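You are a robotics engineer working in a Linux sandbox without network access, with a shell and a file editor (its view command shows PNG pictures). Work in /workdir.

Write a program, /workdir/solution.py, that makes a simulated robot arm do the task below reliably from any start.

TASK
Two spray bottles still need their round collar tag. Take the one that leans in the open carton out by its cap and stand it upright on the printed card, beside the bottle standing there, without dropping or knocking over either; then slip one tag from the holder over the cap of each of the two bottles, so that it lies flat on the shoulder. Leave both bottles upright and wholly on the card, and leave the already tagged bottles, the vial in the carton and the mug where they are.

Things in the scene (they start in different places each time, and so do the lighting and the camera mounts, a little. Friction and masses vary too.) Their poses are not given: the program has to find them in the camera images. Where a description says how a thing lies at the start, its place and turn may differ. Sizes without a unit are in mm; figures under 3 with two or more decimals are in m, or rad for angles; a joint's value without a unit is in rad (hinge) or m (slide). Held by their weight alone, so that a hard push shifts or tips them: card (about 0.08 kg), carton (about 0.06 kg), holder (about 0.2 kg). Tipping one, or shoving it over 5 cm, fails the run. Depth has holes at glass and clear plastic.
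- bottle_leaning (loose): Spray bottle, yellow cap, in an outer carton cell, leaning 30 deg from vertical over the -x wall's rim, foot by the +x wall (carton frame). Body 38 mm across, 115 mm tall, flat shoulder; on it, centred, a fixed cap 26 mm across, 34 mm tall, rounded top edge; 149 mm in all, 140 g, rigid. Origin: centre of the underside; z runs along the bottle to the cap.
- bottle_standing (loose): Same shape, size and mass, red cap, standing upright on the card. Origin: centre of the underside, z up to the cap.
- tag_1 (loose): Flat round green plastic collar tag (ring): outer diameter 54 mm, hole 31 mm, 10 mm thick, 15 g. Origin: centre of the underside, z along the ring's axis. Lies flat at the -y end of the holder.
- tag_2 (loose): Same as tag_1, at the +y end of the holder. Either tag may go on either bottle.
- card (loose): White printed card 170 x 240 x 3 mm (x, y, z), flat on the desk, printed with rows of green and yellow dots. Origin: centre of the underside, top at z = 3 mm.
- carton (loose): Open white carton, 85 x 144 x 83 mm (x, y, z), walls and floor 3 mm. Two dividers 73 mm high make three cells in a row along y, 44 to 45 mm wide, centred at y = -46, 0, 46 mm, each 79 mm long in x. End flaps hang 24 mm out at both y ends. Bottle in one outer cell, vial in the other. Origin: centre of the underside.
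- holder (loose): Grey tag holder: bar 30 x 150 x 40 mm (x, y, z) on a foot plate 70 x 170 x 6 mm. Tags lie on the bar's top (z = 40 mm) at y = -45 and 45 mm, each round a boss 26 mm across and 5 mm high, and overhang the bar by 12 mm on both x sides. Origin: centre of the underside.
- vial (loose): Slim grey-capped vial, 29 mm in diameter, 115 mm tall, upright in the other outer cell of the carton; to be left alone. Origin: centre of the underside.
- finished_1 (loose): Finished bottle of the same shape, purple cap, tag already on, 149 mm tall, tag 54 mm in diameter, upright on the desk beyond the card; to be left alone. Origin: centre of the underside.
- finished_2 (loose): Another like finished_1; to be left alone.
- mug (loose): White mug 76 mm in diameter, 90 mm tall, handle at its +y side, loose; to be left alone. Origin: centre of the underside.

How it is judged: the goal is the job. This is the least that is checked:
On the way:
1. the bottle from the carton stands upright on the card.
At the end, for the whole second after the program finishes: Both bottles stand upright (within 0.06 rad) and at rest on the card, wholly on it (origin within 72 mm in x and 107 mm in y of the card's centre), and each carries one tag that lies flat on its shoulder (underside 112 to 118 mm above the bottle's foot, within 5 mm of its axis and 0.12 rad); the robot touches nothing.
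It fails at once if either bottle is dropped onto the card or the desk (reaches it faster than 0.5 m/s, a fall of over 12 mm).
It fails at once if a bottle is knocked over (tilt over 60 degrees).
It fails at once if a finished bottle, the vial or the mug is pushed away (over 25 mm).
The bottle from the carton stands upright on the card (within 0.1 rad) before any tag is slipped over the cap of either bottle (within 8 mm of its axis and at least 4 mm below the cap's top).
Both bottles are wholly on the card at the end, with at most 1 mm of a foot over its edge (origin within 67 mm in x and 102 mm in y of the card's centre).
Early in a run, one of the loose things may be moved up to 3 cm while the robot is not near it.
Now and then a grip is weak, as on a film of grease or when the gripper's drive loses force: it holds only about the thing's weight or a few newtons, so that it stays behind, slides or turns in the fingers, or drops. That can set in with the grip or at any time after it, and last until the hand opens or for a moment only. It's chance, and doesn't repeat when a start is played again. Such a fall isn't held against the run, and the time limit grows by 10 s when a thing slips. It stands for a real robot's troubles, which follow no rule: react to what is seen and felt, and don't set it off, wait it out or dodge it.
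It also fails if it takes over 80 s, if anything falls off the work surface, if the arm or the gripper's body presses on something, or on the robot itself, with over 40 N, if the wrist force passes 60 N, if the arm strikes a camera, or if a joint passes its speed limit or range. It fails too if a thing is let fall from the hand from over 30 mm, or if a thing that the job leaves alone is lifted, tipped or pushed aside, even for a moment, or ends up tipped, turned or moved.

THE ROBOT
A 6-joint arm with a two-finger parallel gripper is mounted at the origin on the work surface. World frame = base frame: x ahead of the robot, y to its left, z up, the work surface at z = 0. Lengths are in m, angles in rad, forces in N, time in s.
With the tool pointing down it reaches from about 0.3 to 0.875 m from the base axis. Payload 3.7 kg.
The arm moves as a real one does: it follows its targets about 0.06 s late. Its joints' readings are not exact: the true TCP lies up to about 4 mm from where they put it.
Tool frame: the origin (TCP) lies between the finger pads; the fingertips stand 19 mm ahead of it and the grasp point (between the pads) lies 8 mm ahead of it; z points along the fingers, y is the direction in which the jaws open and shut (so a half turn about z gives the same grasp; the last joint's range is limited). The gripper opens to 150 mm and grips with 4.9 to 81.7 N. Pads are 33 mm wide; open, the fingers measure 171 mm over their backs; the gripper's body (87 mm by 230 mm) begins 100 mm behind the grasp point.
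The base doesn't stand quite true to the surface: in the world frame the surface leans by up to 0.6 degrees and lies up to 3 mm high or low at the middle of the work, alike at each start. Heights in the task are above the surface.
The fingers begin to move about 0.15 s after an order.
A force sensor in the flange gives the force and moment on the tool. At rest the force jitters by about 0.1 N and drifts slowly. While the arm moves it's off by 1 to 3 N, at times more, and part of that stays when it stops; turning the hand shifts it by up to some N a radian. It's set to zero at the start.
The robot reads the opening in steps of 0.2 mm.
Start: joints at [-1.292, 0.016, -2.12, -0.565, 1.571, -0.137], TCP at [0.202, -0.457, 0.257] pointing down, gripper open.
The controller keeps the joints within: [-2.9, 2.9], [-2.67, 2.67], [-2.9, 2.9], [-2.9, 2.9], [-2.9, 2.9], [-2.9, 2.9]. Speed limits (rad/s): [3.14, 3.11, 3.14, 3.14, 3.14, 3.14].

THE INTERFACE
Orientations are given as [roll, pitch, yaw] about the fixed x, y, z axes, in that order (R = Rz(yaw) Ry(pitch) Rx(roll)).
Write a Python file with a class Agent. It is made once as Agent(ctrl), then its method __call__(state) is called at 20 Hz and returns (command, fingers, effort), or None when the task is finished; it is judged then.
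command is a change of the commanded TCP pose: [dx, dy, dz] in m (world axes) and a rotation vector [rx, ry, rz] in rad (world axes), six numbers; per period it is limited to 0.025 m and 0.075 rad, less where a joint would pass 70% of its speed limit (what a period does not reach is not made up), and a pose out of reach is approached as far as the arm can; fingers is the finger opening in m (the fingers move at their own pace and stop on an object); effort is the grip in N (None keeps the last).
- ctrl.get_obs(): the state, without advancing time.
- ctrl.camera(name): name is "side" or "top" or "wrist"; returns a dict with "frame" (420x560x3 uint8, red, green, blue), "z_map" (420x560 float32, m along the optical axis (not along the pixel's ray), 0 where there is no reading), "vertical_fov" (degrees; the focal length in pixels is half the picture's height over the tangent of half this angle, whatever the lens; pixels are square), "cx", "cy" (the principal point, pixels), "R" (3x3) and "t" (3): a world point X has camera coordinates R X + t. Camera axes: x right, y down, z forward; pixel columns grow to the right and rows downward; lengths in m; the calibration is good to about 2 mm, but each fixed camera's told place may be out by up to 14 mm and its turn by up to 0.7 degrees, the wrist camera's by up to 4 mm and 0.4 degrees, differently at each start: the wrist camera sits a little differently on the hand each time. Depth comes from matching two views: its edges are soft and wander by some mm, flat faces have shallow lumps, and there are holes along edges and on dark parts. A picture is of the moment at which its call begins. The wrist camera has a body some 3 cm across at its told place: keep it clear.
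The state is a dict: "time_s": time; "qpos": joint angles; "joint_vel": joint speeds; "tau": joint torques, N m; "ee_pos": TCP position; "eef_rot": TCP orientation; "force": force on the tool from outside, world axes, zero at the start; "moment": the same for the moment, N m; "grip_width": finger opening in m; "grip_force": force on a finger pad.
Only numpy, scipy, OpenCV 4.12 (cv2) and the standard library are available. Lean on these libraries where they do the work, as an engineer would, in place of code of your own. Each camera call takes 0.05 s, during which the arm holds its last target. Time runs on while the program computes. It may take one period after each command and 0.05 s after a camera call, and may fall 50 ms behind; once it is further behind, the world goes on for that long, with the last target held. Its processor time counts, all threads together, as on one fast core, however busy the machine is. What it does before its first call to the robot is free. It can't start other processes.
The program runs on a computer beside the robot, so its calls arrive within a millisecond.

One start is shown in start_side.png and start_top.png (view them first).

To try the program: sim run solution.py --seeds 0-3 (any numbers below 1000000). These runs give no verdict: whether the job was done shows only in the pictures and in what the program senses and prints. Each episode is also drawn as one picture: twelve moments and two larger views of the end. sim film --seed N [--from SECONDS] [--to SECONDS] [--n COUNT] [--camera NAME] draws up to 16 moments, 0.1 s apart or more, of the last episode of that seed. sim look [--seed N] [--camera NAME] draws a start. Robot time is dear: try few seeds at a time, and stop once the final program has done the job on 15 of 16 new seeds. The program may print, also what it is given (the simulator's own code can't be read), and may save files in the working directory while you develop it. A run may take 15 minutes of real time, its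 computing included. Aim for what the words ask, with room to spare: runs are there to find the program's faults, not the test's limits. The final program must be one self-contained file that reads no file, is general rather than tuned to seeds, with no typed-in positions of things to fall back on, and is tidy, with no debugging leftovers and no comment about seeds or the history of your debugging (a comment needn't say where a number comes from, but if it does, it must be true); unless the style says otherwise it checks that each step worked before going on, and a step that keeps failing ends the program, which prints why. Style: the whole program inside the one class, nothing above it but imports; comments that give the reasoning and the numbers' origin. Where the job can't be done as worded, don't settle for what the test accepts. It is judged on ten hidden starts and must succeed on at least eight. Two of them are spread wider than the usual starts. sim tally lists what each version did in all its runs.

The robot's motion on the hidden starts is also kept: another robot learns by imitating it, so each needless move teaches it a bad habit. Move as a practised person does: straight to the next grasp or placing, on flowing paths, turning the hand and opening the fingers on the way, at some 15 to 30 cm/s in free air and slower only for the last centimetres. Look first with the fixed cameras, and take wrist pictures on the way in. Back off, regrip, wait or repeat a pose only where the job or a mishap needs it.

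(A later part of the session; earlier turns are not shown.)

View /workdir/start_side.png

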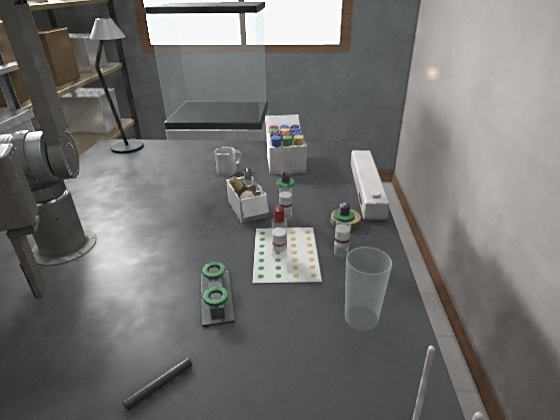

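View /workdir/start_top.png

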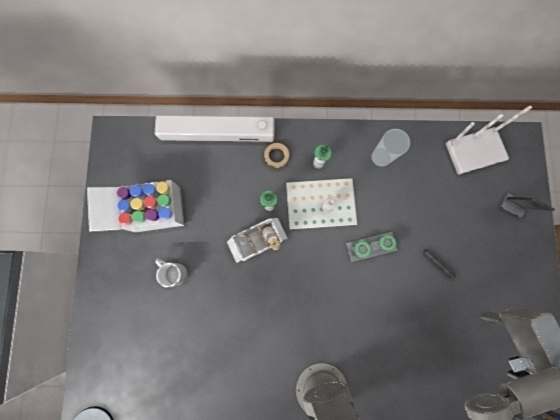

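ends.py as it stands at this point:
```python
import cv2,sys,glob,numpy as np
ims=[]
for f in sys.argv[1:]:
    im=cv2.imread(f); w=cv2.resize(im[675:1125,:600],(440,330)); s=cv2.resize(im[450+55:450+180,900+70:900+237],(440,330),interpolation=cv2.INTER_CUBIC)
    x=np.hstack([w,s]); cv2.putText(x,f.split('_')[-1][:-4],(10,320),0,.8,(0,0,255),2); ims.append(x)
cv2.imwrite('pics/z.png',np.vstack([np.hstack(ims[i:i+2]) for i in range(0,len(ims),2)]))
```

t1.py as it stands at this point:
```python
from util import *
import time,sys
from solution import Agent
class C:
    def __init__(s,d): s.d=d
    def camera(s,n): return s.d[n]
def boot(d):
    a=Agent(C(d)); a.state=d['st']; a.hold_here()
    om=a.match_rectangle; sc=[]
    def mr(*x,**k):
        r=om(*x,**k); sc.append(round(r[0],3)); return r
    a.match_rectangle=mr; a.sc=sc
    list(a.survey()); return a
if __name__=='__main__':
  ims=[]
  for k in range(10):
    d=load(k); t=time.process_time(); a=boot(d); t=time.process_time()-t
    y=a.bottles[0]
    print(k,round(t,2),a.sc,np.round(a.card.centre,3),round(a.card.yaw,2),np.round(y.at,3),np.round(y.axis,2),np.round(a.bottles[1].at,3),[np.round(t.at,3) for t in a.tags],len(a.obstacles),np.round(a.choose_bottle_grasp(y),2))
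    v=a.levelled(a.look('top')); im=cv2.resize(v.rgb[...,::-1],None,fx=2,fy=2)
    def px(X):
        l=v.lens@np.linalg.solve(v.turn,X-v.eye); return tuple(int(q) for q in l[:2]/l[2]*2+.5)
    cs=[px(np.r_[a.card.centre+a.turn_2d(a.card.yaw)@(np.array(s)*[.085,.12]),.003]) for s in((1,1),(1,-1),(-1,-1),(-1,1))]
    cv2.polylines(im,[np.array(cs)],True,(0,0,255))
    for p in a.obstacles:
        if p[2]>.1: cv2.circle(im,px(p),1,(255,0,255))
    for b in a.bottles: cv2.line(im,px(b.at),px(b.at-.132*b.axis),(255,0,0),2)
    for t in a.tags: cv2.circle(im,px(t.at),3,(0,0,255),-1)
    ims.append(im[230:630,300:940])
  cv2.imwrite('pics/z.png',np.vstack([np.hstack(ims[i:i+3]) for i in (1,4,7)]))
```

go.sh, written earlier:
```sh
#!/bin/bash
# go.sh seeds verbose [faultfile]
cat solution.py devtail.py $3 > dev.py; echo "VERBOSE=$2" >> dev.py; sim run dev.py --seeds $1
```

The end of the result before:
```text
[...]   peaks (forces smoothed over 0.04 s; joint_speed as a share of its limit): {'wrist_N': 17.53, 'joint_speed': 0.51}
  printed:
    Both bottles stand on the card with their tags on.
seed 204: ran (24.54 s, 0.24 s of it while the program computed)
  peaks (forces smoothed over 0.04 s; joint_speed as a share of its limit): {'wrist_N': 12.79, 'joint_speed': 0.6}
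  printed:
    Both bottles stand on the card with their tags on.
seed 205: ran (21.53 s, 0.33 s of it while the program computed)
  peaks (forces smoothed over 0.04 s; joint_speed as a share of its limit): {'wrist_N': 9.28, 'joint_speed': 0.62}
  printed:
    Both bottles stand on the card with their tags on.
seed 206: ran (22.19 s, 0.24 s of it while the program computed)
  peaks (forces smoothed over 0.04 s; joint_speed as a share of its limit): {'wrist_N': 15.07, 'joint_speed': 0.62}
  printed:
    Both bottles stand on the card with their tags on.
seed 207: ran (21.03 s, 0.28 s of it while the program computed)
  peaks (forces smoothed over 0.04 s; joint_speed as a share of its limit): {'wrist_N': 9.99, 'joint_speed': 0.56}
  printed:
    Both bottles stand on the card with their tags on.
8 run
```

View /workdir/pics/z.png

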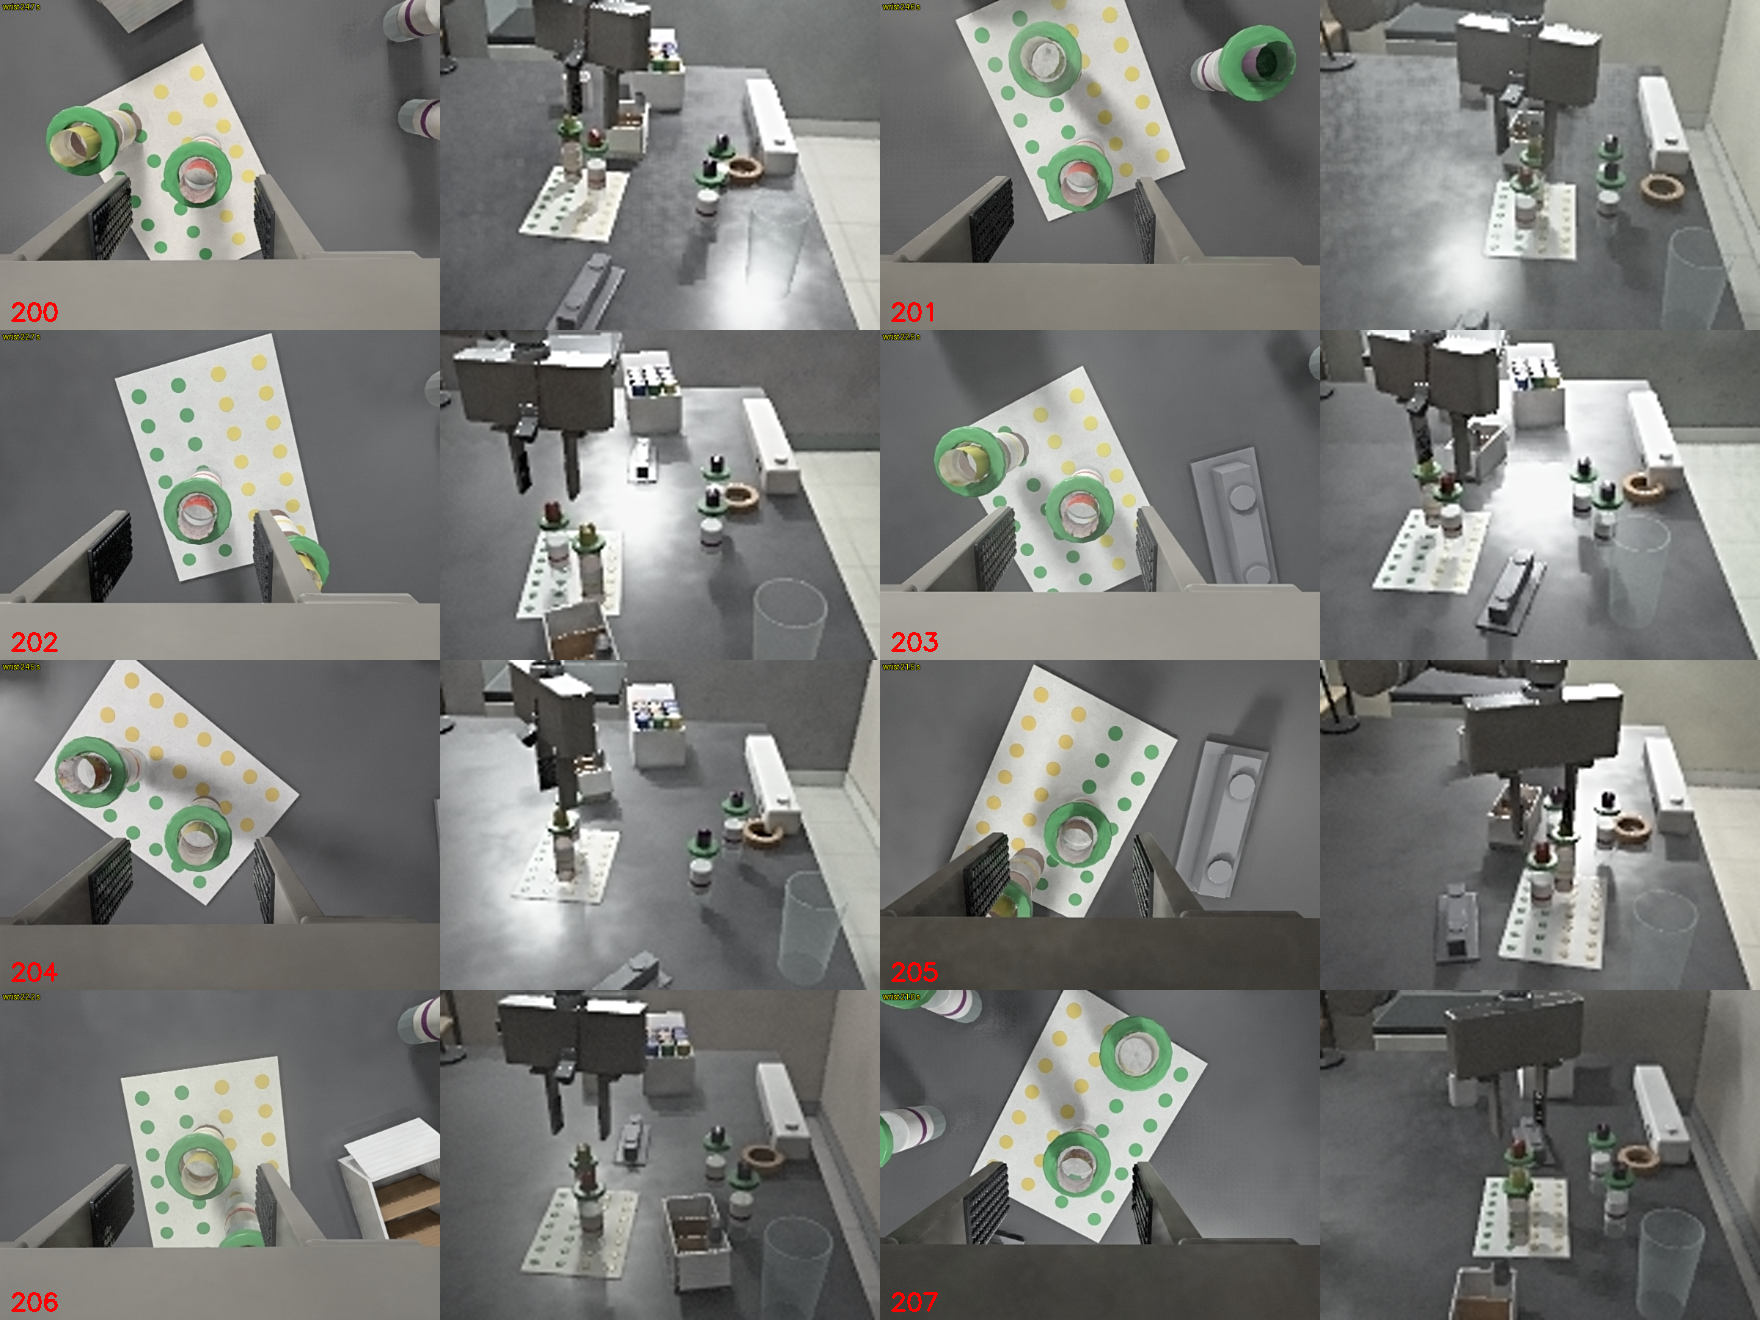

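```bash
cd /workdir; sim run solution.py --seeds 208-215 | grep -v drawn; python3 ends.py pics/film_*_20[89].png pics/film_*_21[0-5].png; sim tally | tail -1
```

View /workdir/pics/z.png

```text
seed 208: ran (26.05 s, 0.3 s of it while the program computed)
  peaks (forces smoothed over 0.04 s; joint_speed as a share of its limit): {'wrist_N': 7.29, 'joint_speed': 0.56}
  printed:
    Both bottles stand on the card with their tags on.
seed 209: ran (21.47 s, 0.27 s of it while the program computed)
  peaks (forces smoothed over 0.04 s; joint_speed as a share of its limit): {'wrist_N': 10.93, 'joint_speed': 0.57}
  printed:
    Both bottles stand on the card with their tags on.
seed 210: ran (21.12 s, 0.28 s of it while the program computed)
  peaks (forces smoothed over 0.04 s; joint_speed as a share of its limit): {'wrist_N': 10.52, 'joint_speed': 0.61}
  printed:
    Both bottles stand on the card with their tags on.
seed 211: ran (22.16 s, 0.26 s of it while the program computed)
  peaks (forces smoothed over 0.04 s; joint_speed as a share of its limit): {'wrist_N': 14.88, 'joint_speed': 0.61}
  printed:
    Both bottles stand on the card with their tags on.
seed 212: ran (21.84 s, 0.24 s of it while the program computed)
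  peaks (forces smoothed over 0.04 s; joint_speed as a share of its limit): {'wrist_N': 13.96, 'joint_speed': 0.5}
  printed:
    Both bottles stand on the card with their tags on.
seed 213: ran (24.29 s, 0.24 s of it while the program computed)
  peaks (forces smoothed over 0.04 s; joint_speed as a share of its limit): {'wrist_N': 14.53, 'joint_speed': 0.6}
  printed:
    5.1 s: the grip is weak, gripping again
    Both bottles stand on the card with their tags on.
seed 214: ran (30.18 s, 0.33 s of it while the program computed)
  peaks (forces smoothed over 0.04 s; joint_speed as a share of its limit): {'wrist_N': 14.4, 'joint_speed': 0.56}
  printed:
    9.4 s, trying to stand the bottles on the card: the fingers closed on nothing
    Both bottles stand on the card with their tags on.
seed 215: ran (23.62 s, 0.23 s of it while the program computed)
  peaks (forces smoothed over 0.04 s; joint_speed as a share of its limit): {'wrist_N': 13.45, 'joint_speed': 0.6}
  printed:
    4.9 s: the grip is weak, gripping again
    Both bottles stand on the card with their tags on.
8 run
version 13, solution.py as it stands: 16 runs, on seeds 200-215; peak wrist force 18 N, highest fall 1 mm, largest shift of a thing to be left alone 2 mm
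```

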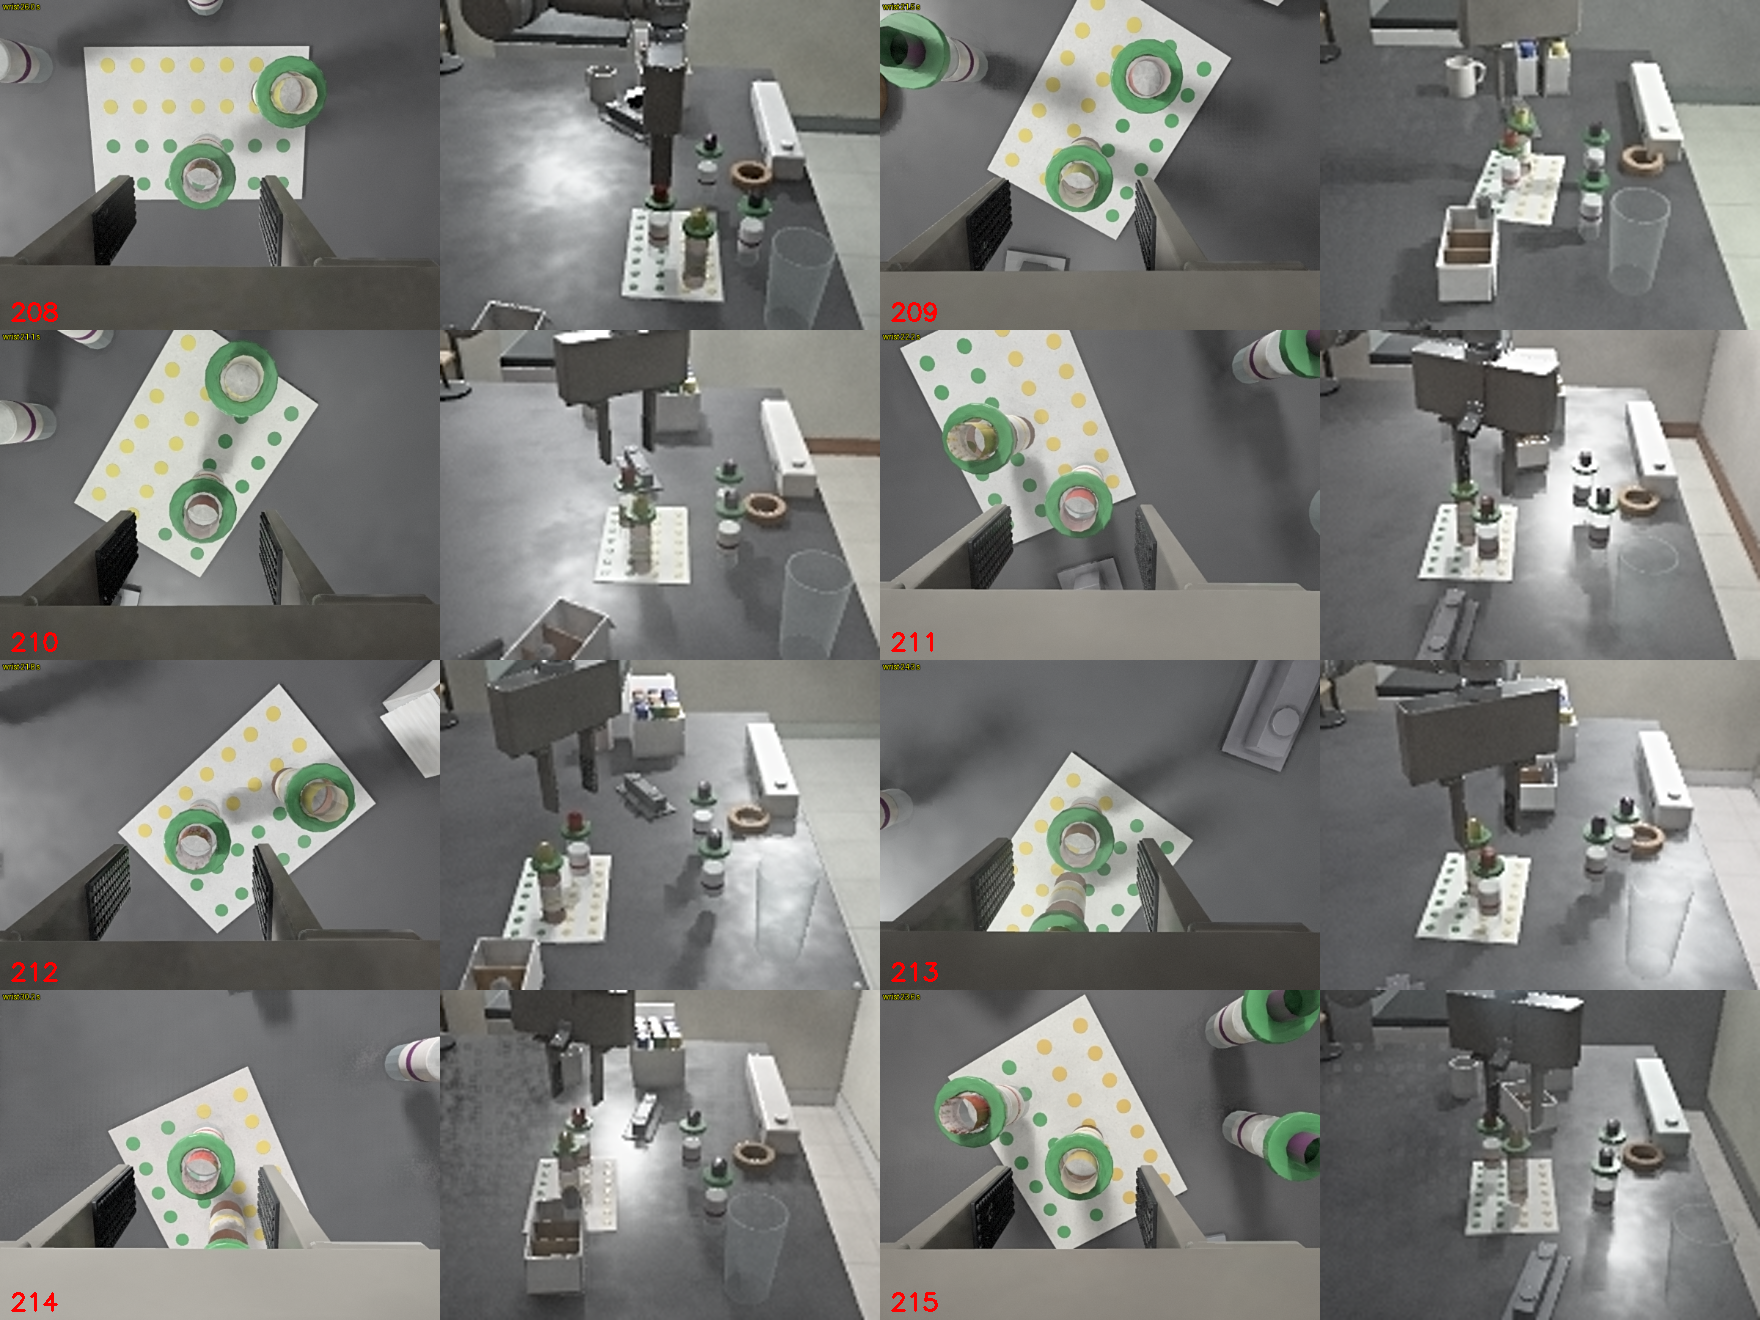

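```bash
cd /workdir; sim film --seed 214 --from 4.5 --to 14 --n 16 --camera wrist; ./go.sh 214 1 | head -40
```

View /workdir/pics/part_0_214.png

```text
picture: /workdir/pics/part_1_214.png
seed 214: ran (30.32 s, 0.33 s of it while the program computed)
  peaks (forces smoothed over 0.04 s; joint_speed as a share of its limit): {'wrist_N': 14.58, 'joint_speed': 0.55}
  printed:
    9.3 s, trying to stand the bottles on the card: the fingers closed on nothing
    Both bottles stand on the card with their tags on.
    rec 9401525 t 28.9
    0.00 find_loose_tags top['at[585.3 339.9  37.9] ax[0.3 0.4]', 'at[571.6 248.5  40.1] ax[0.3 0.4]']
    0.44 choose_bottle_grasp [20.  0.  0.]
    1.64 refine_bottle at[ 431.9 -241.2  128.2] ax[-29.   -2.8] sup2437
    2.04 refine_bottle at[ 432.  -241.7  128.1] ax[-28.5  -2.9] sup3162
    2.99 find_loose_tags top['at[585.3 339.2  38.4] ax[0.3 0.4]', 'at[571.4 248.2  41.6] ax[0.3 0.4]']
    3.69 choose_yaw 6
    3.69 choose_spot [453.2 -19.9] 6
    5.14 refine_card [459.6   2. ] 0.07 3.9
    5.14 refine_upright red True at[ 485.7 -127.9  135.6] ax[0.3 0.4] sup1071
    5.24 held_bottle at[ 1.2  0.  11.3] ax[-19.6   0. ] -> at[ 1.3  0.  11.2] ax[-19.4   0. ] sup5327
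    5.24 choose_yaw 6
    5.24 choose_spot [456.3 -23.3] 6
    5.59 held_bottle at[ 1.3  0.  11.2] ax[-19.4   0. ] -> at[ 1.1  0.  11.3] ax[-19.6   0. ] sup5430
    6.79 find_loose_tags top['at[585.4 339.7  39.4] ax[0.3 0.4]', 'at[571.4 248.5  42.3] ax[0.3 0.4]']
    7.29 refine_upright yellow True at[457.7 -22.4 136. ] ax[0.3 0.4] sup4100
    7.29 refine_upright red True at[ 485.4 -128.   136.1] ax[0.3 0.4] sup1911
    7.29 choose_bottle_grasp [20.  0.  0.]
    7.89 refine_bottle at[ 487.6 -132.5  134.2] ax[ 2.  -3.4] sup972
    8.29 refine_bottle at[ 484.4 -144.3  127.9] ax[-1.5 -7.2] sup1312
    10.44 refine_upright red True at[499.7   8.  135.7] ax[0.3 0.4] sup3235
    10.44 spot_bottle True at[499.7   8.  135.7] ax[0.3 0.4]
    10.44 choose_bottle_grasp [20.  0.  0.]
    11.22 refine_bottle at[499.2   7.9 135.4] ax[0.  0.3] sup2825
    11.62 refine_bottle at[499.4   8.  135.5] ax[0.2 0.8] sup3304
    12.57 find_loose_tags top['at[585.8 340.   38.1] ax[0.3 0.4]', 'at[571.9 248.8  41.2] ax[0.3 0.4]']
    13.03 choose_yaw 1
    13.03 choose_spot [465.   67.5] 1
    13.93 refine_card [459.6   2. ] 0.07 4.3
    13.93 refine_upright yellow True at[457.5 -22.3 136.1] ax[0.3 0.4] sup2163
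    14.03 held_bottle at[ 1.2 -0.  11.3] ax[-19.6   0. ] -> at[ 1.5  0.  11.1] ax[-19.6   0. ] sup5369
    14.03 choose_yaw 1
    14.03 choose_spot [465.   67.5] 1
    14.38 held_bottle at[ 1.5  0.  11.1] ax[-19.6   0. ] -> at[ 1.5  0.  11.3] ax[-19.7   0. ] sup5364
    15.62 find_loose_tags top['at[586.  339.3  38. ] ax[0.3 0.4]', 'at[571.8 248.2  41.8] ax[0.3 0.4]']
```

```text
The path /workdir/pics/part_0_214.png does not exist. Please provide a valid path.
```

```bash
cd /workdir; python3 show.py 9401525; cat > t8.py <<'E'
from t1 import *
log,shots,ev=pickle.load(open('rec/r9401525.pkl','rb')); d={n:c for n,s,c in shots[:3]}; d['st']=log[0]
a=boot(d); print(a.card,a.bottles[1].at)
v=a.levelled(a.look('top')); P=v.points[v.valid]; P=P[a.on_card(P,.005)&(P[:,2]>.06)&(P[:,2]<.16)]; print(len(P),a.clusters(P,10),np.percentile(P[:,2],[10,50,90]))
for c in a.clusters(P,3): m=a.apart(P,c)<.03; print(c,m.sum(),np.percentile(P[m,2],[10,50,90]))
cv2.imwrite('pics/w.png',np.hstack([cv2.resize(i[180:320,250:440],None,fx=4,fy=4,interpolation=0) for i in (v.rgb[...,::-1],hmap(d['top']))]))
E
python3 t8.py
```

View /workdir/pics/z.png

View /workdir/pics/w.png

```text
namespace(centre=array([0.45055141, 0.005     ]), yaw=np.float64(0.10471975511965978), top=0.003) [ 0.45275547 -0.11207665  0.135     ]
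184 [array([ 0.45275547, -0.11207665,  0.06803508]), array([0.49196196, 0.00749864, 0.08380519])] [0.06315065 0.07279189 0.09382964]
[ 0.45275547 -0.11207665  0.06803508] 94 [0.06217217 0.06959313 0.07390169]
[0.49196196 0.00749864 0.08380519] 81 [0.06904539 0.08712012 0.09856498]
```

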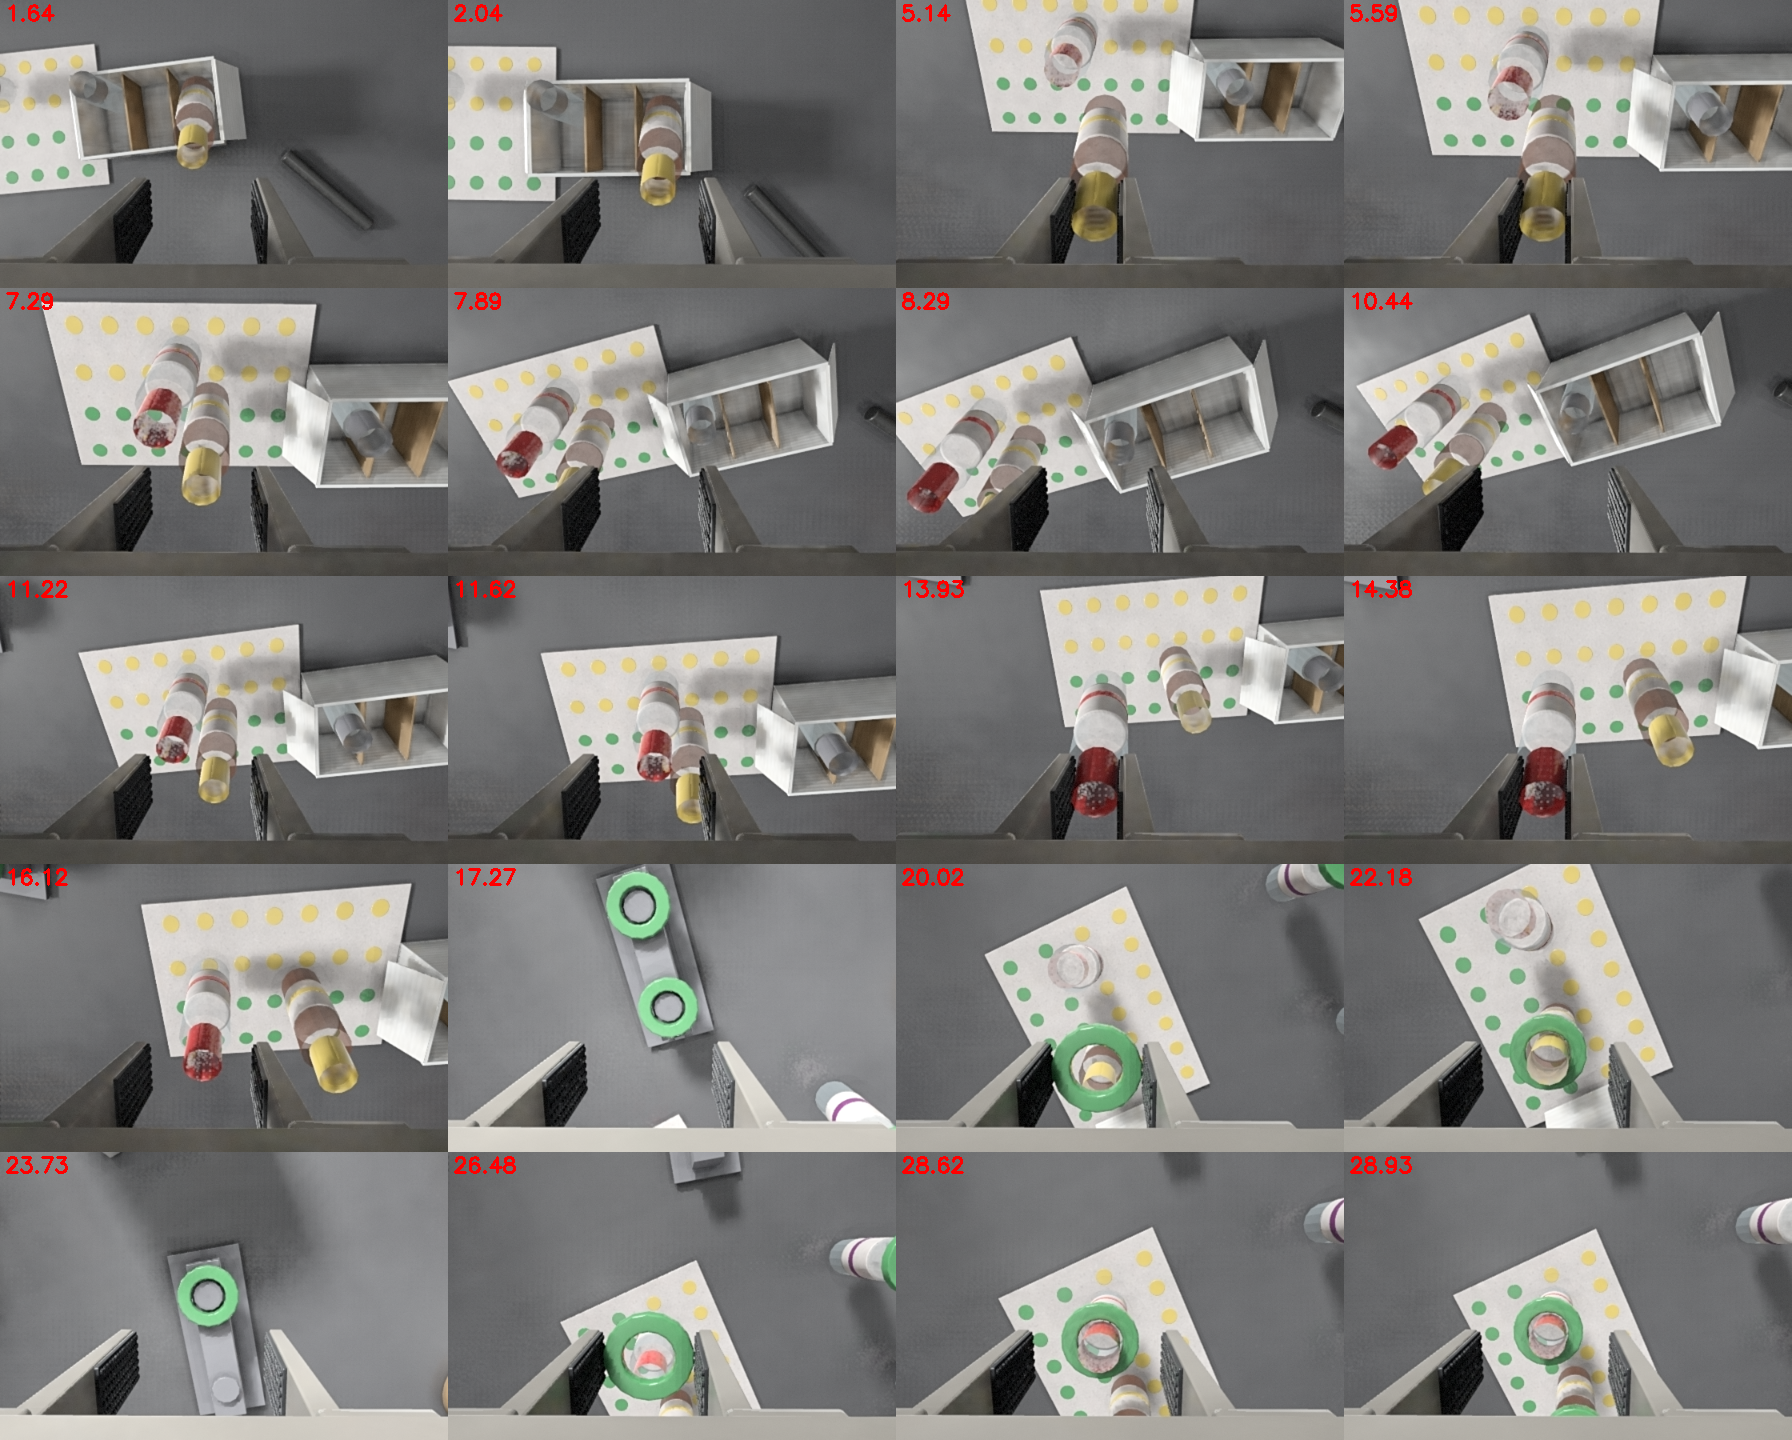

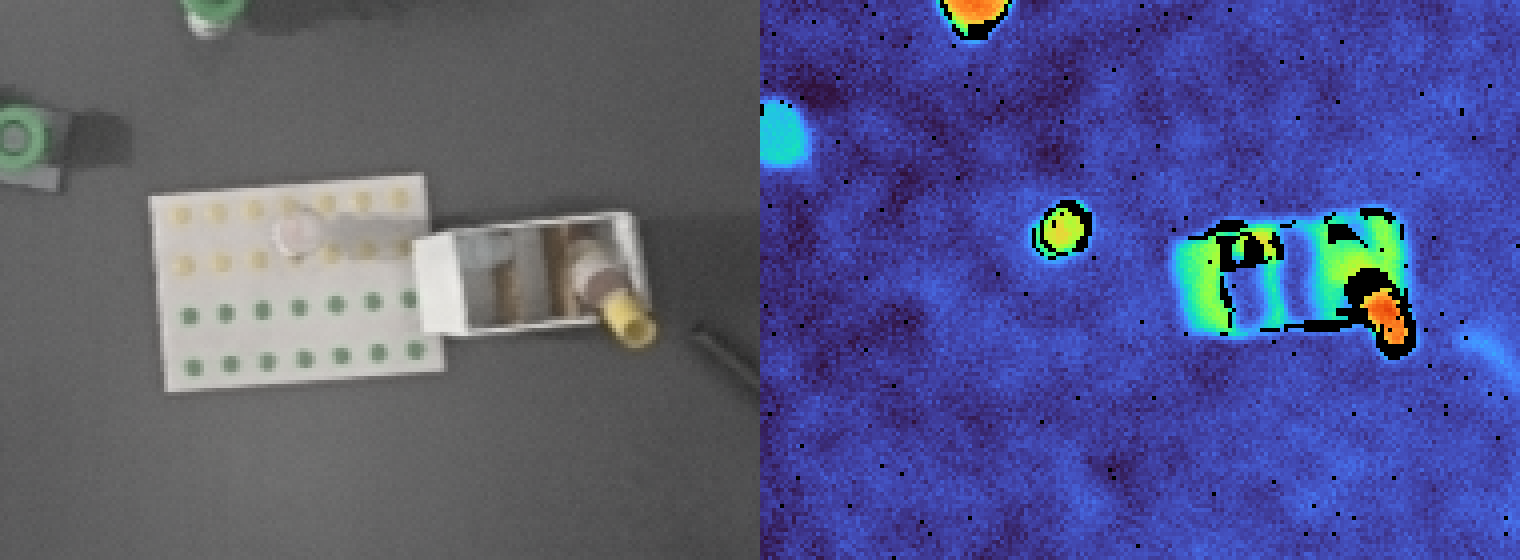

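```bash
cd /workdir; cat > t9.py <<'E'
from t1 import *
import glob,re
for f in sorted(glob.glob('rec/r*.pkl')):
    log,shots,ev=pickle.load(open(f,'rb')); d={n:c for n,s,c in shots[:3]}; d['st']=log[0]; a=boot(d); out=[]
    for e in ev:
        m=re.match(r'([\d.]+) (refine_upright \w+ True|refine_bottle) at\[(.*?)\] ax\[(.*?)\]',e)
        if not m: continue
        p=np.array(m[3].split(),float)/1000; ax=np.array(m[4].split(),float)/57.3; ax=np.r_[ax,np.sqrt(max(0,1-ax@ax))]
        c=[(c,s) for n,s,c in shots if n=='wrist' and abs(s['time_s']-float(m[1]))<.02]
        if not c: continue
        a.ctrl.d={'wrist':c[0][0]}; a.state=c[0][1]; v=a.look('wrist')
        P,_=a.points_near(v,p,.03); ncap=((a.bottle_misfit(P,p,ax)<.0015)&((P-p)@ax>-.01)).sum()
        out.append(f"{'B' if 'bottle' in m[2] else m[2][15]}{'*' if a.state['grip_width']>.05 and a.state['grip_force']>1 else ''}:{a.bottle_evidence(v,p,ax,.002):.2f}/{ncap}")
    print(f[5:],*out)
E
python3 t9.py
```

```text
0.pkl B:0.70/1252 B:0.76/1689 r:0.68/1110 y:0.75/2170 r:0.80/2653 r*:0.27/461 y*:0.15/390
8515104.pkl B:0.68/1204 B:0.73/1571 r:0.73/1251 y:0.74/2111 r:0.31/0 y*:0.20/289 r*:0.30/244
8527642.pkl B:0.72/1234 B:0.66/1589 B:0.74/1206 B:0.80/1656 r:0.74/1043 y:0.76/2140 r:0.24/174 y*:-0.03/303 r*:-0.07/315
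8555868.pkl B:0.71/1086 B:0.76/1502 r:0.74/1051 y:0.68/2007 r:0.19/0 r*:0.10/190 y*:0.11/149
8559259.pkl B:0.74/1281 B:0.75/1603 r:0.52/1253 y:0.75/2044 r:0.68/2044 y*:0.24/456 r*:0.24/445
8560152.pkl B:0.72/1170 B:0.81/1499 r:0.41/1278 y:0.72/2002 r:0.69/2402 y*:0.20/498 r*:0.34/534
8560190.pkl B:0.74/918 B:0.81/1594 r:0.42/397 y:0.69/2081 r:0.35/343 r*:-0.09/307 y*:-0.26/310
8657490.pkl B:0.64/989 B:0.74/1502 B:0.83/1327 B:0.66/1796 y:0.79/1905 r:0.43/4412 r*:-0.01/322 y*:0.08/387
8660138.pkl B:0.73/1261 B:0.71/1554 r:0.52/1339 B:0.70/1230 B:0.73/1869 y:0.50/2127 r:0.49/1364 y*:0.17/295 r*:0.33/449
8696551.pkl B:0.77/1160 B:0.80/1564 r:0.36/1344 y:0.74/1836 r:0.71/1855 y*:0.87/738 r*:0.26/505
8700495.pkl B:0.80/1095 B:0.77/1499 B:0.80/1187 B:0.76/1543 y:0.64/520 B:0.49/1036 B:0.55/1627 r:0.82/1003 y:0.79/2029 r:0.37/336 r*:0.09/128 y*:0.19/112
8927161.pkl B:0.69/1154 B:0.79/1614 r:0.59/1843 y:0.78/2036 r:0.76/2631 B:0.70/1247 B:0.75/1667 y:0.57/1301 r:0.76/2116 y:0.69/1827 y*:-0.29/289 r*:-0.33/340
8963357.pkl B:0.66/1142 B:0.80/1533 r:0.73/1599 y:0.80/2083 r:0.82/2330 y*:-0.04/180 y*:-0.21/261 r*:-0.20/275
9132166.pkl B:0.75/1043 B:0.73/1528 r:0.70/1389 y:0.73/1929 r:0.74/2387 y*:-0.17/300 r*:-0.37/215
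9132254.pkl B:0.81/1167 B:0.74/1732 r:0.59/792 y:0.70/2068 r:0.52/758 y*:-0.09/390 r*:-0.33/326
9401525.pkl B:0.70/1076 B:0.71/1548 r:-0.07/0 y:0.65/2082 r:-0.10/0 B:-0.29/0 B:-0.13/15 r:0.86/1454 B:0.76/1347 B:0.60/1638 y:0.65/962 r:0.72/2030 y:0.75/2142 y*:0.09/300 r*:0.17/354
```

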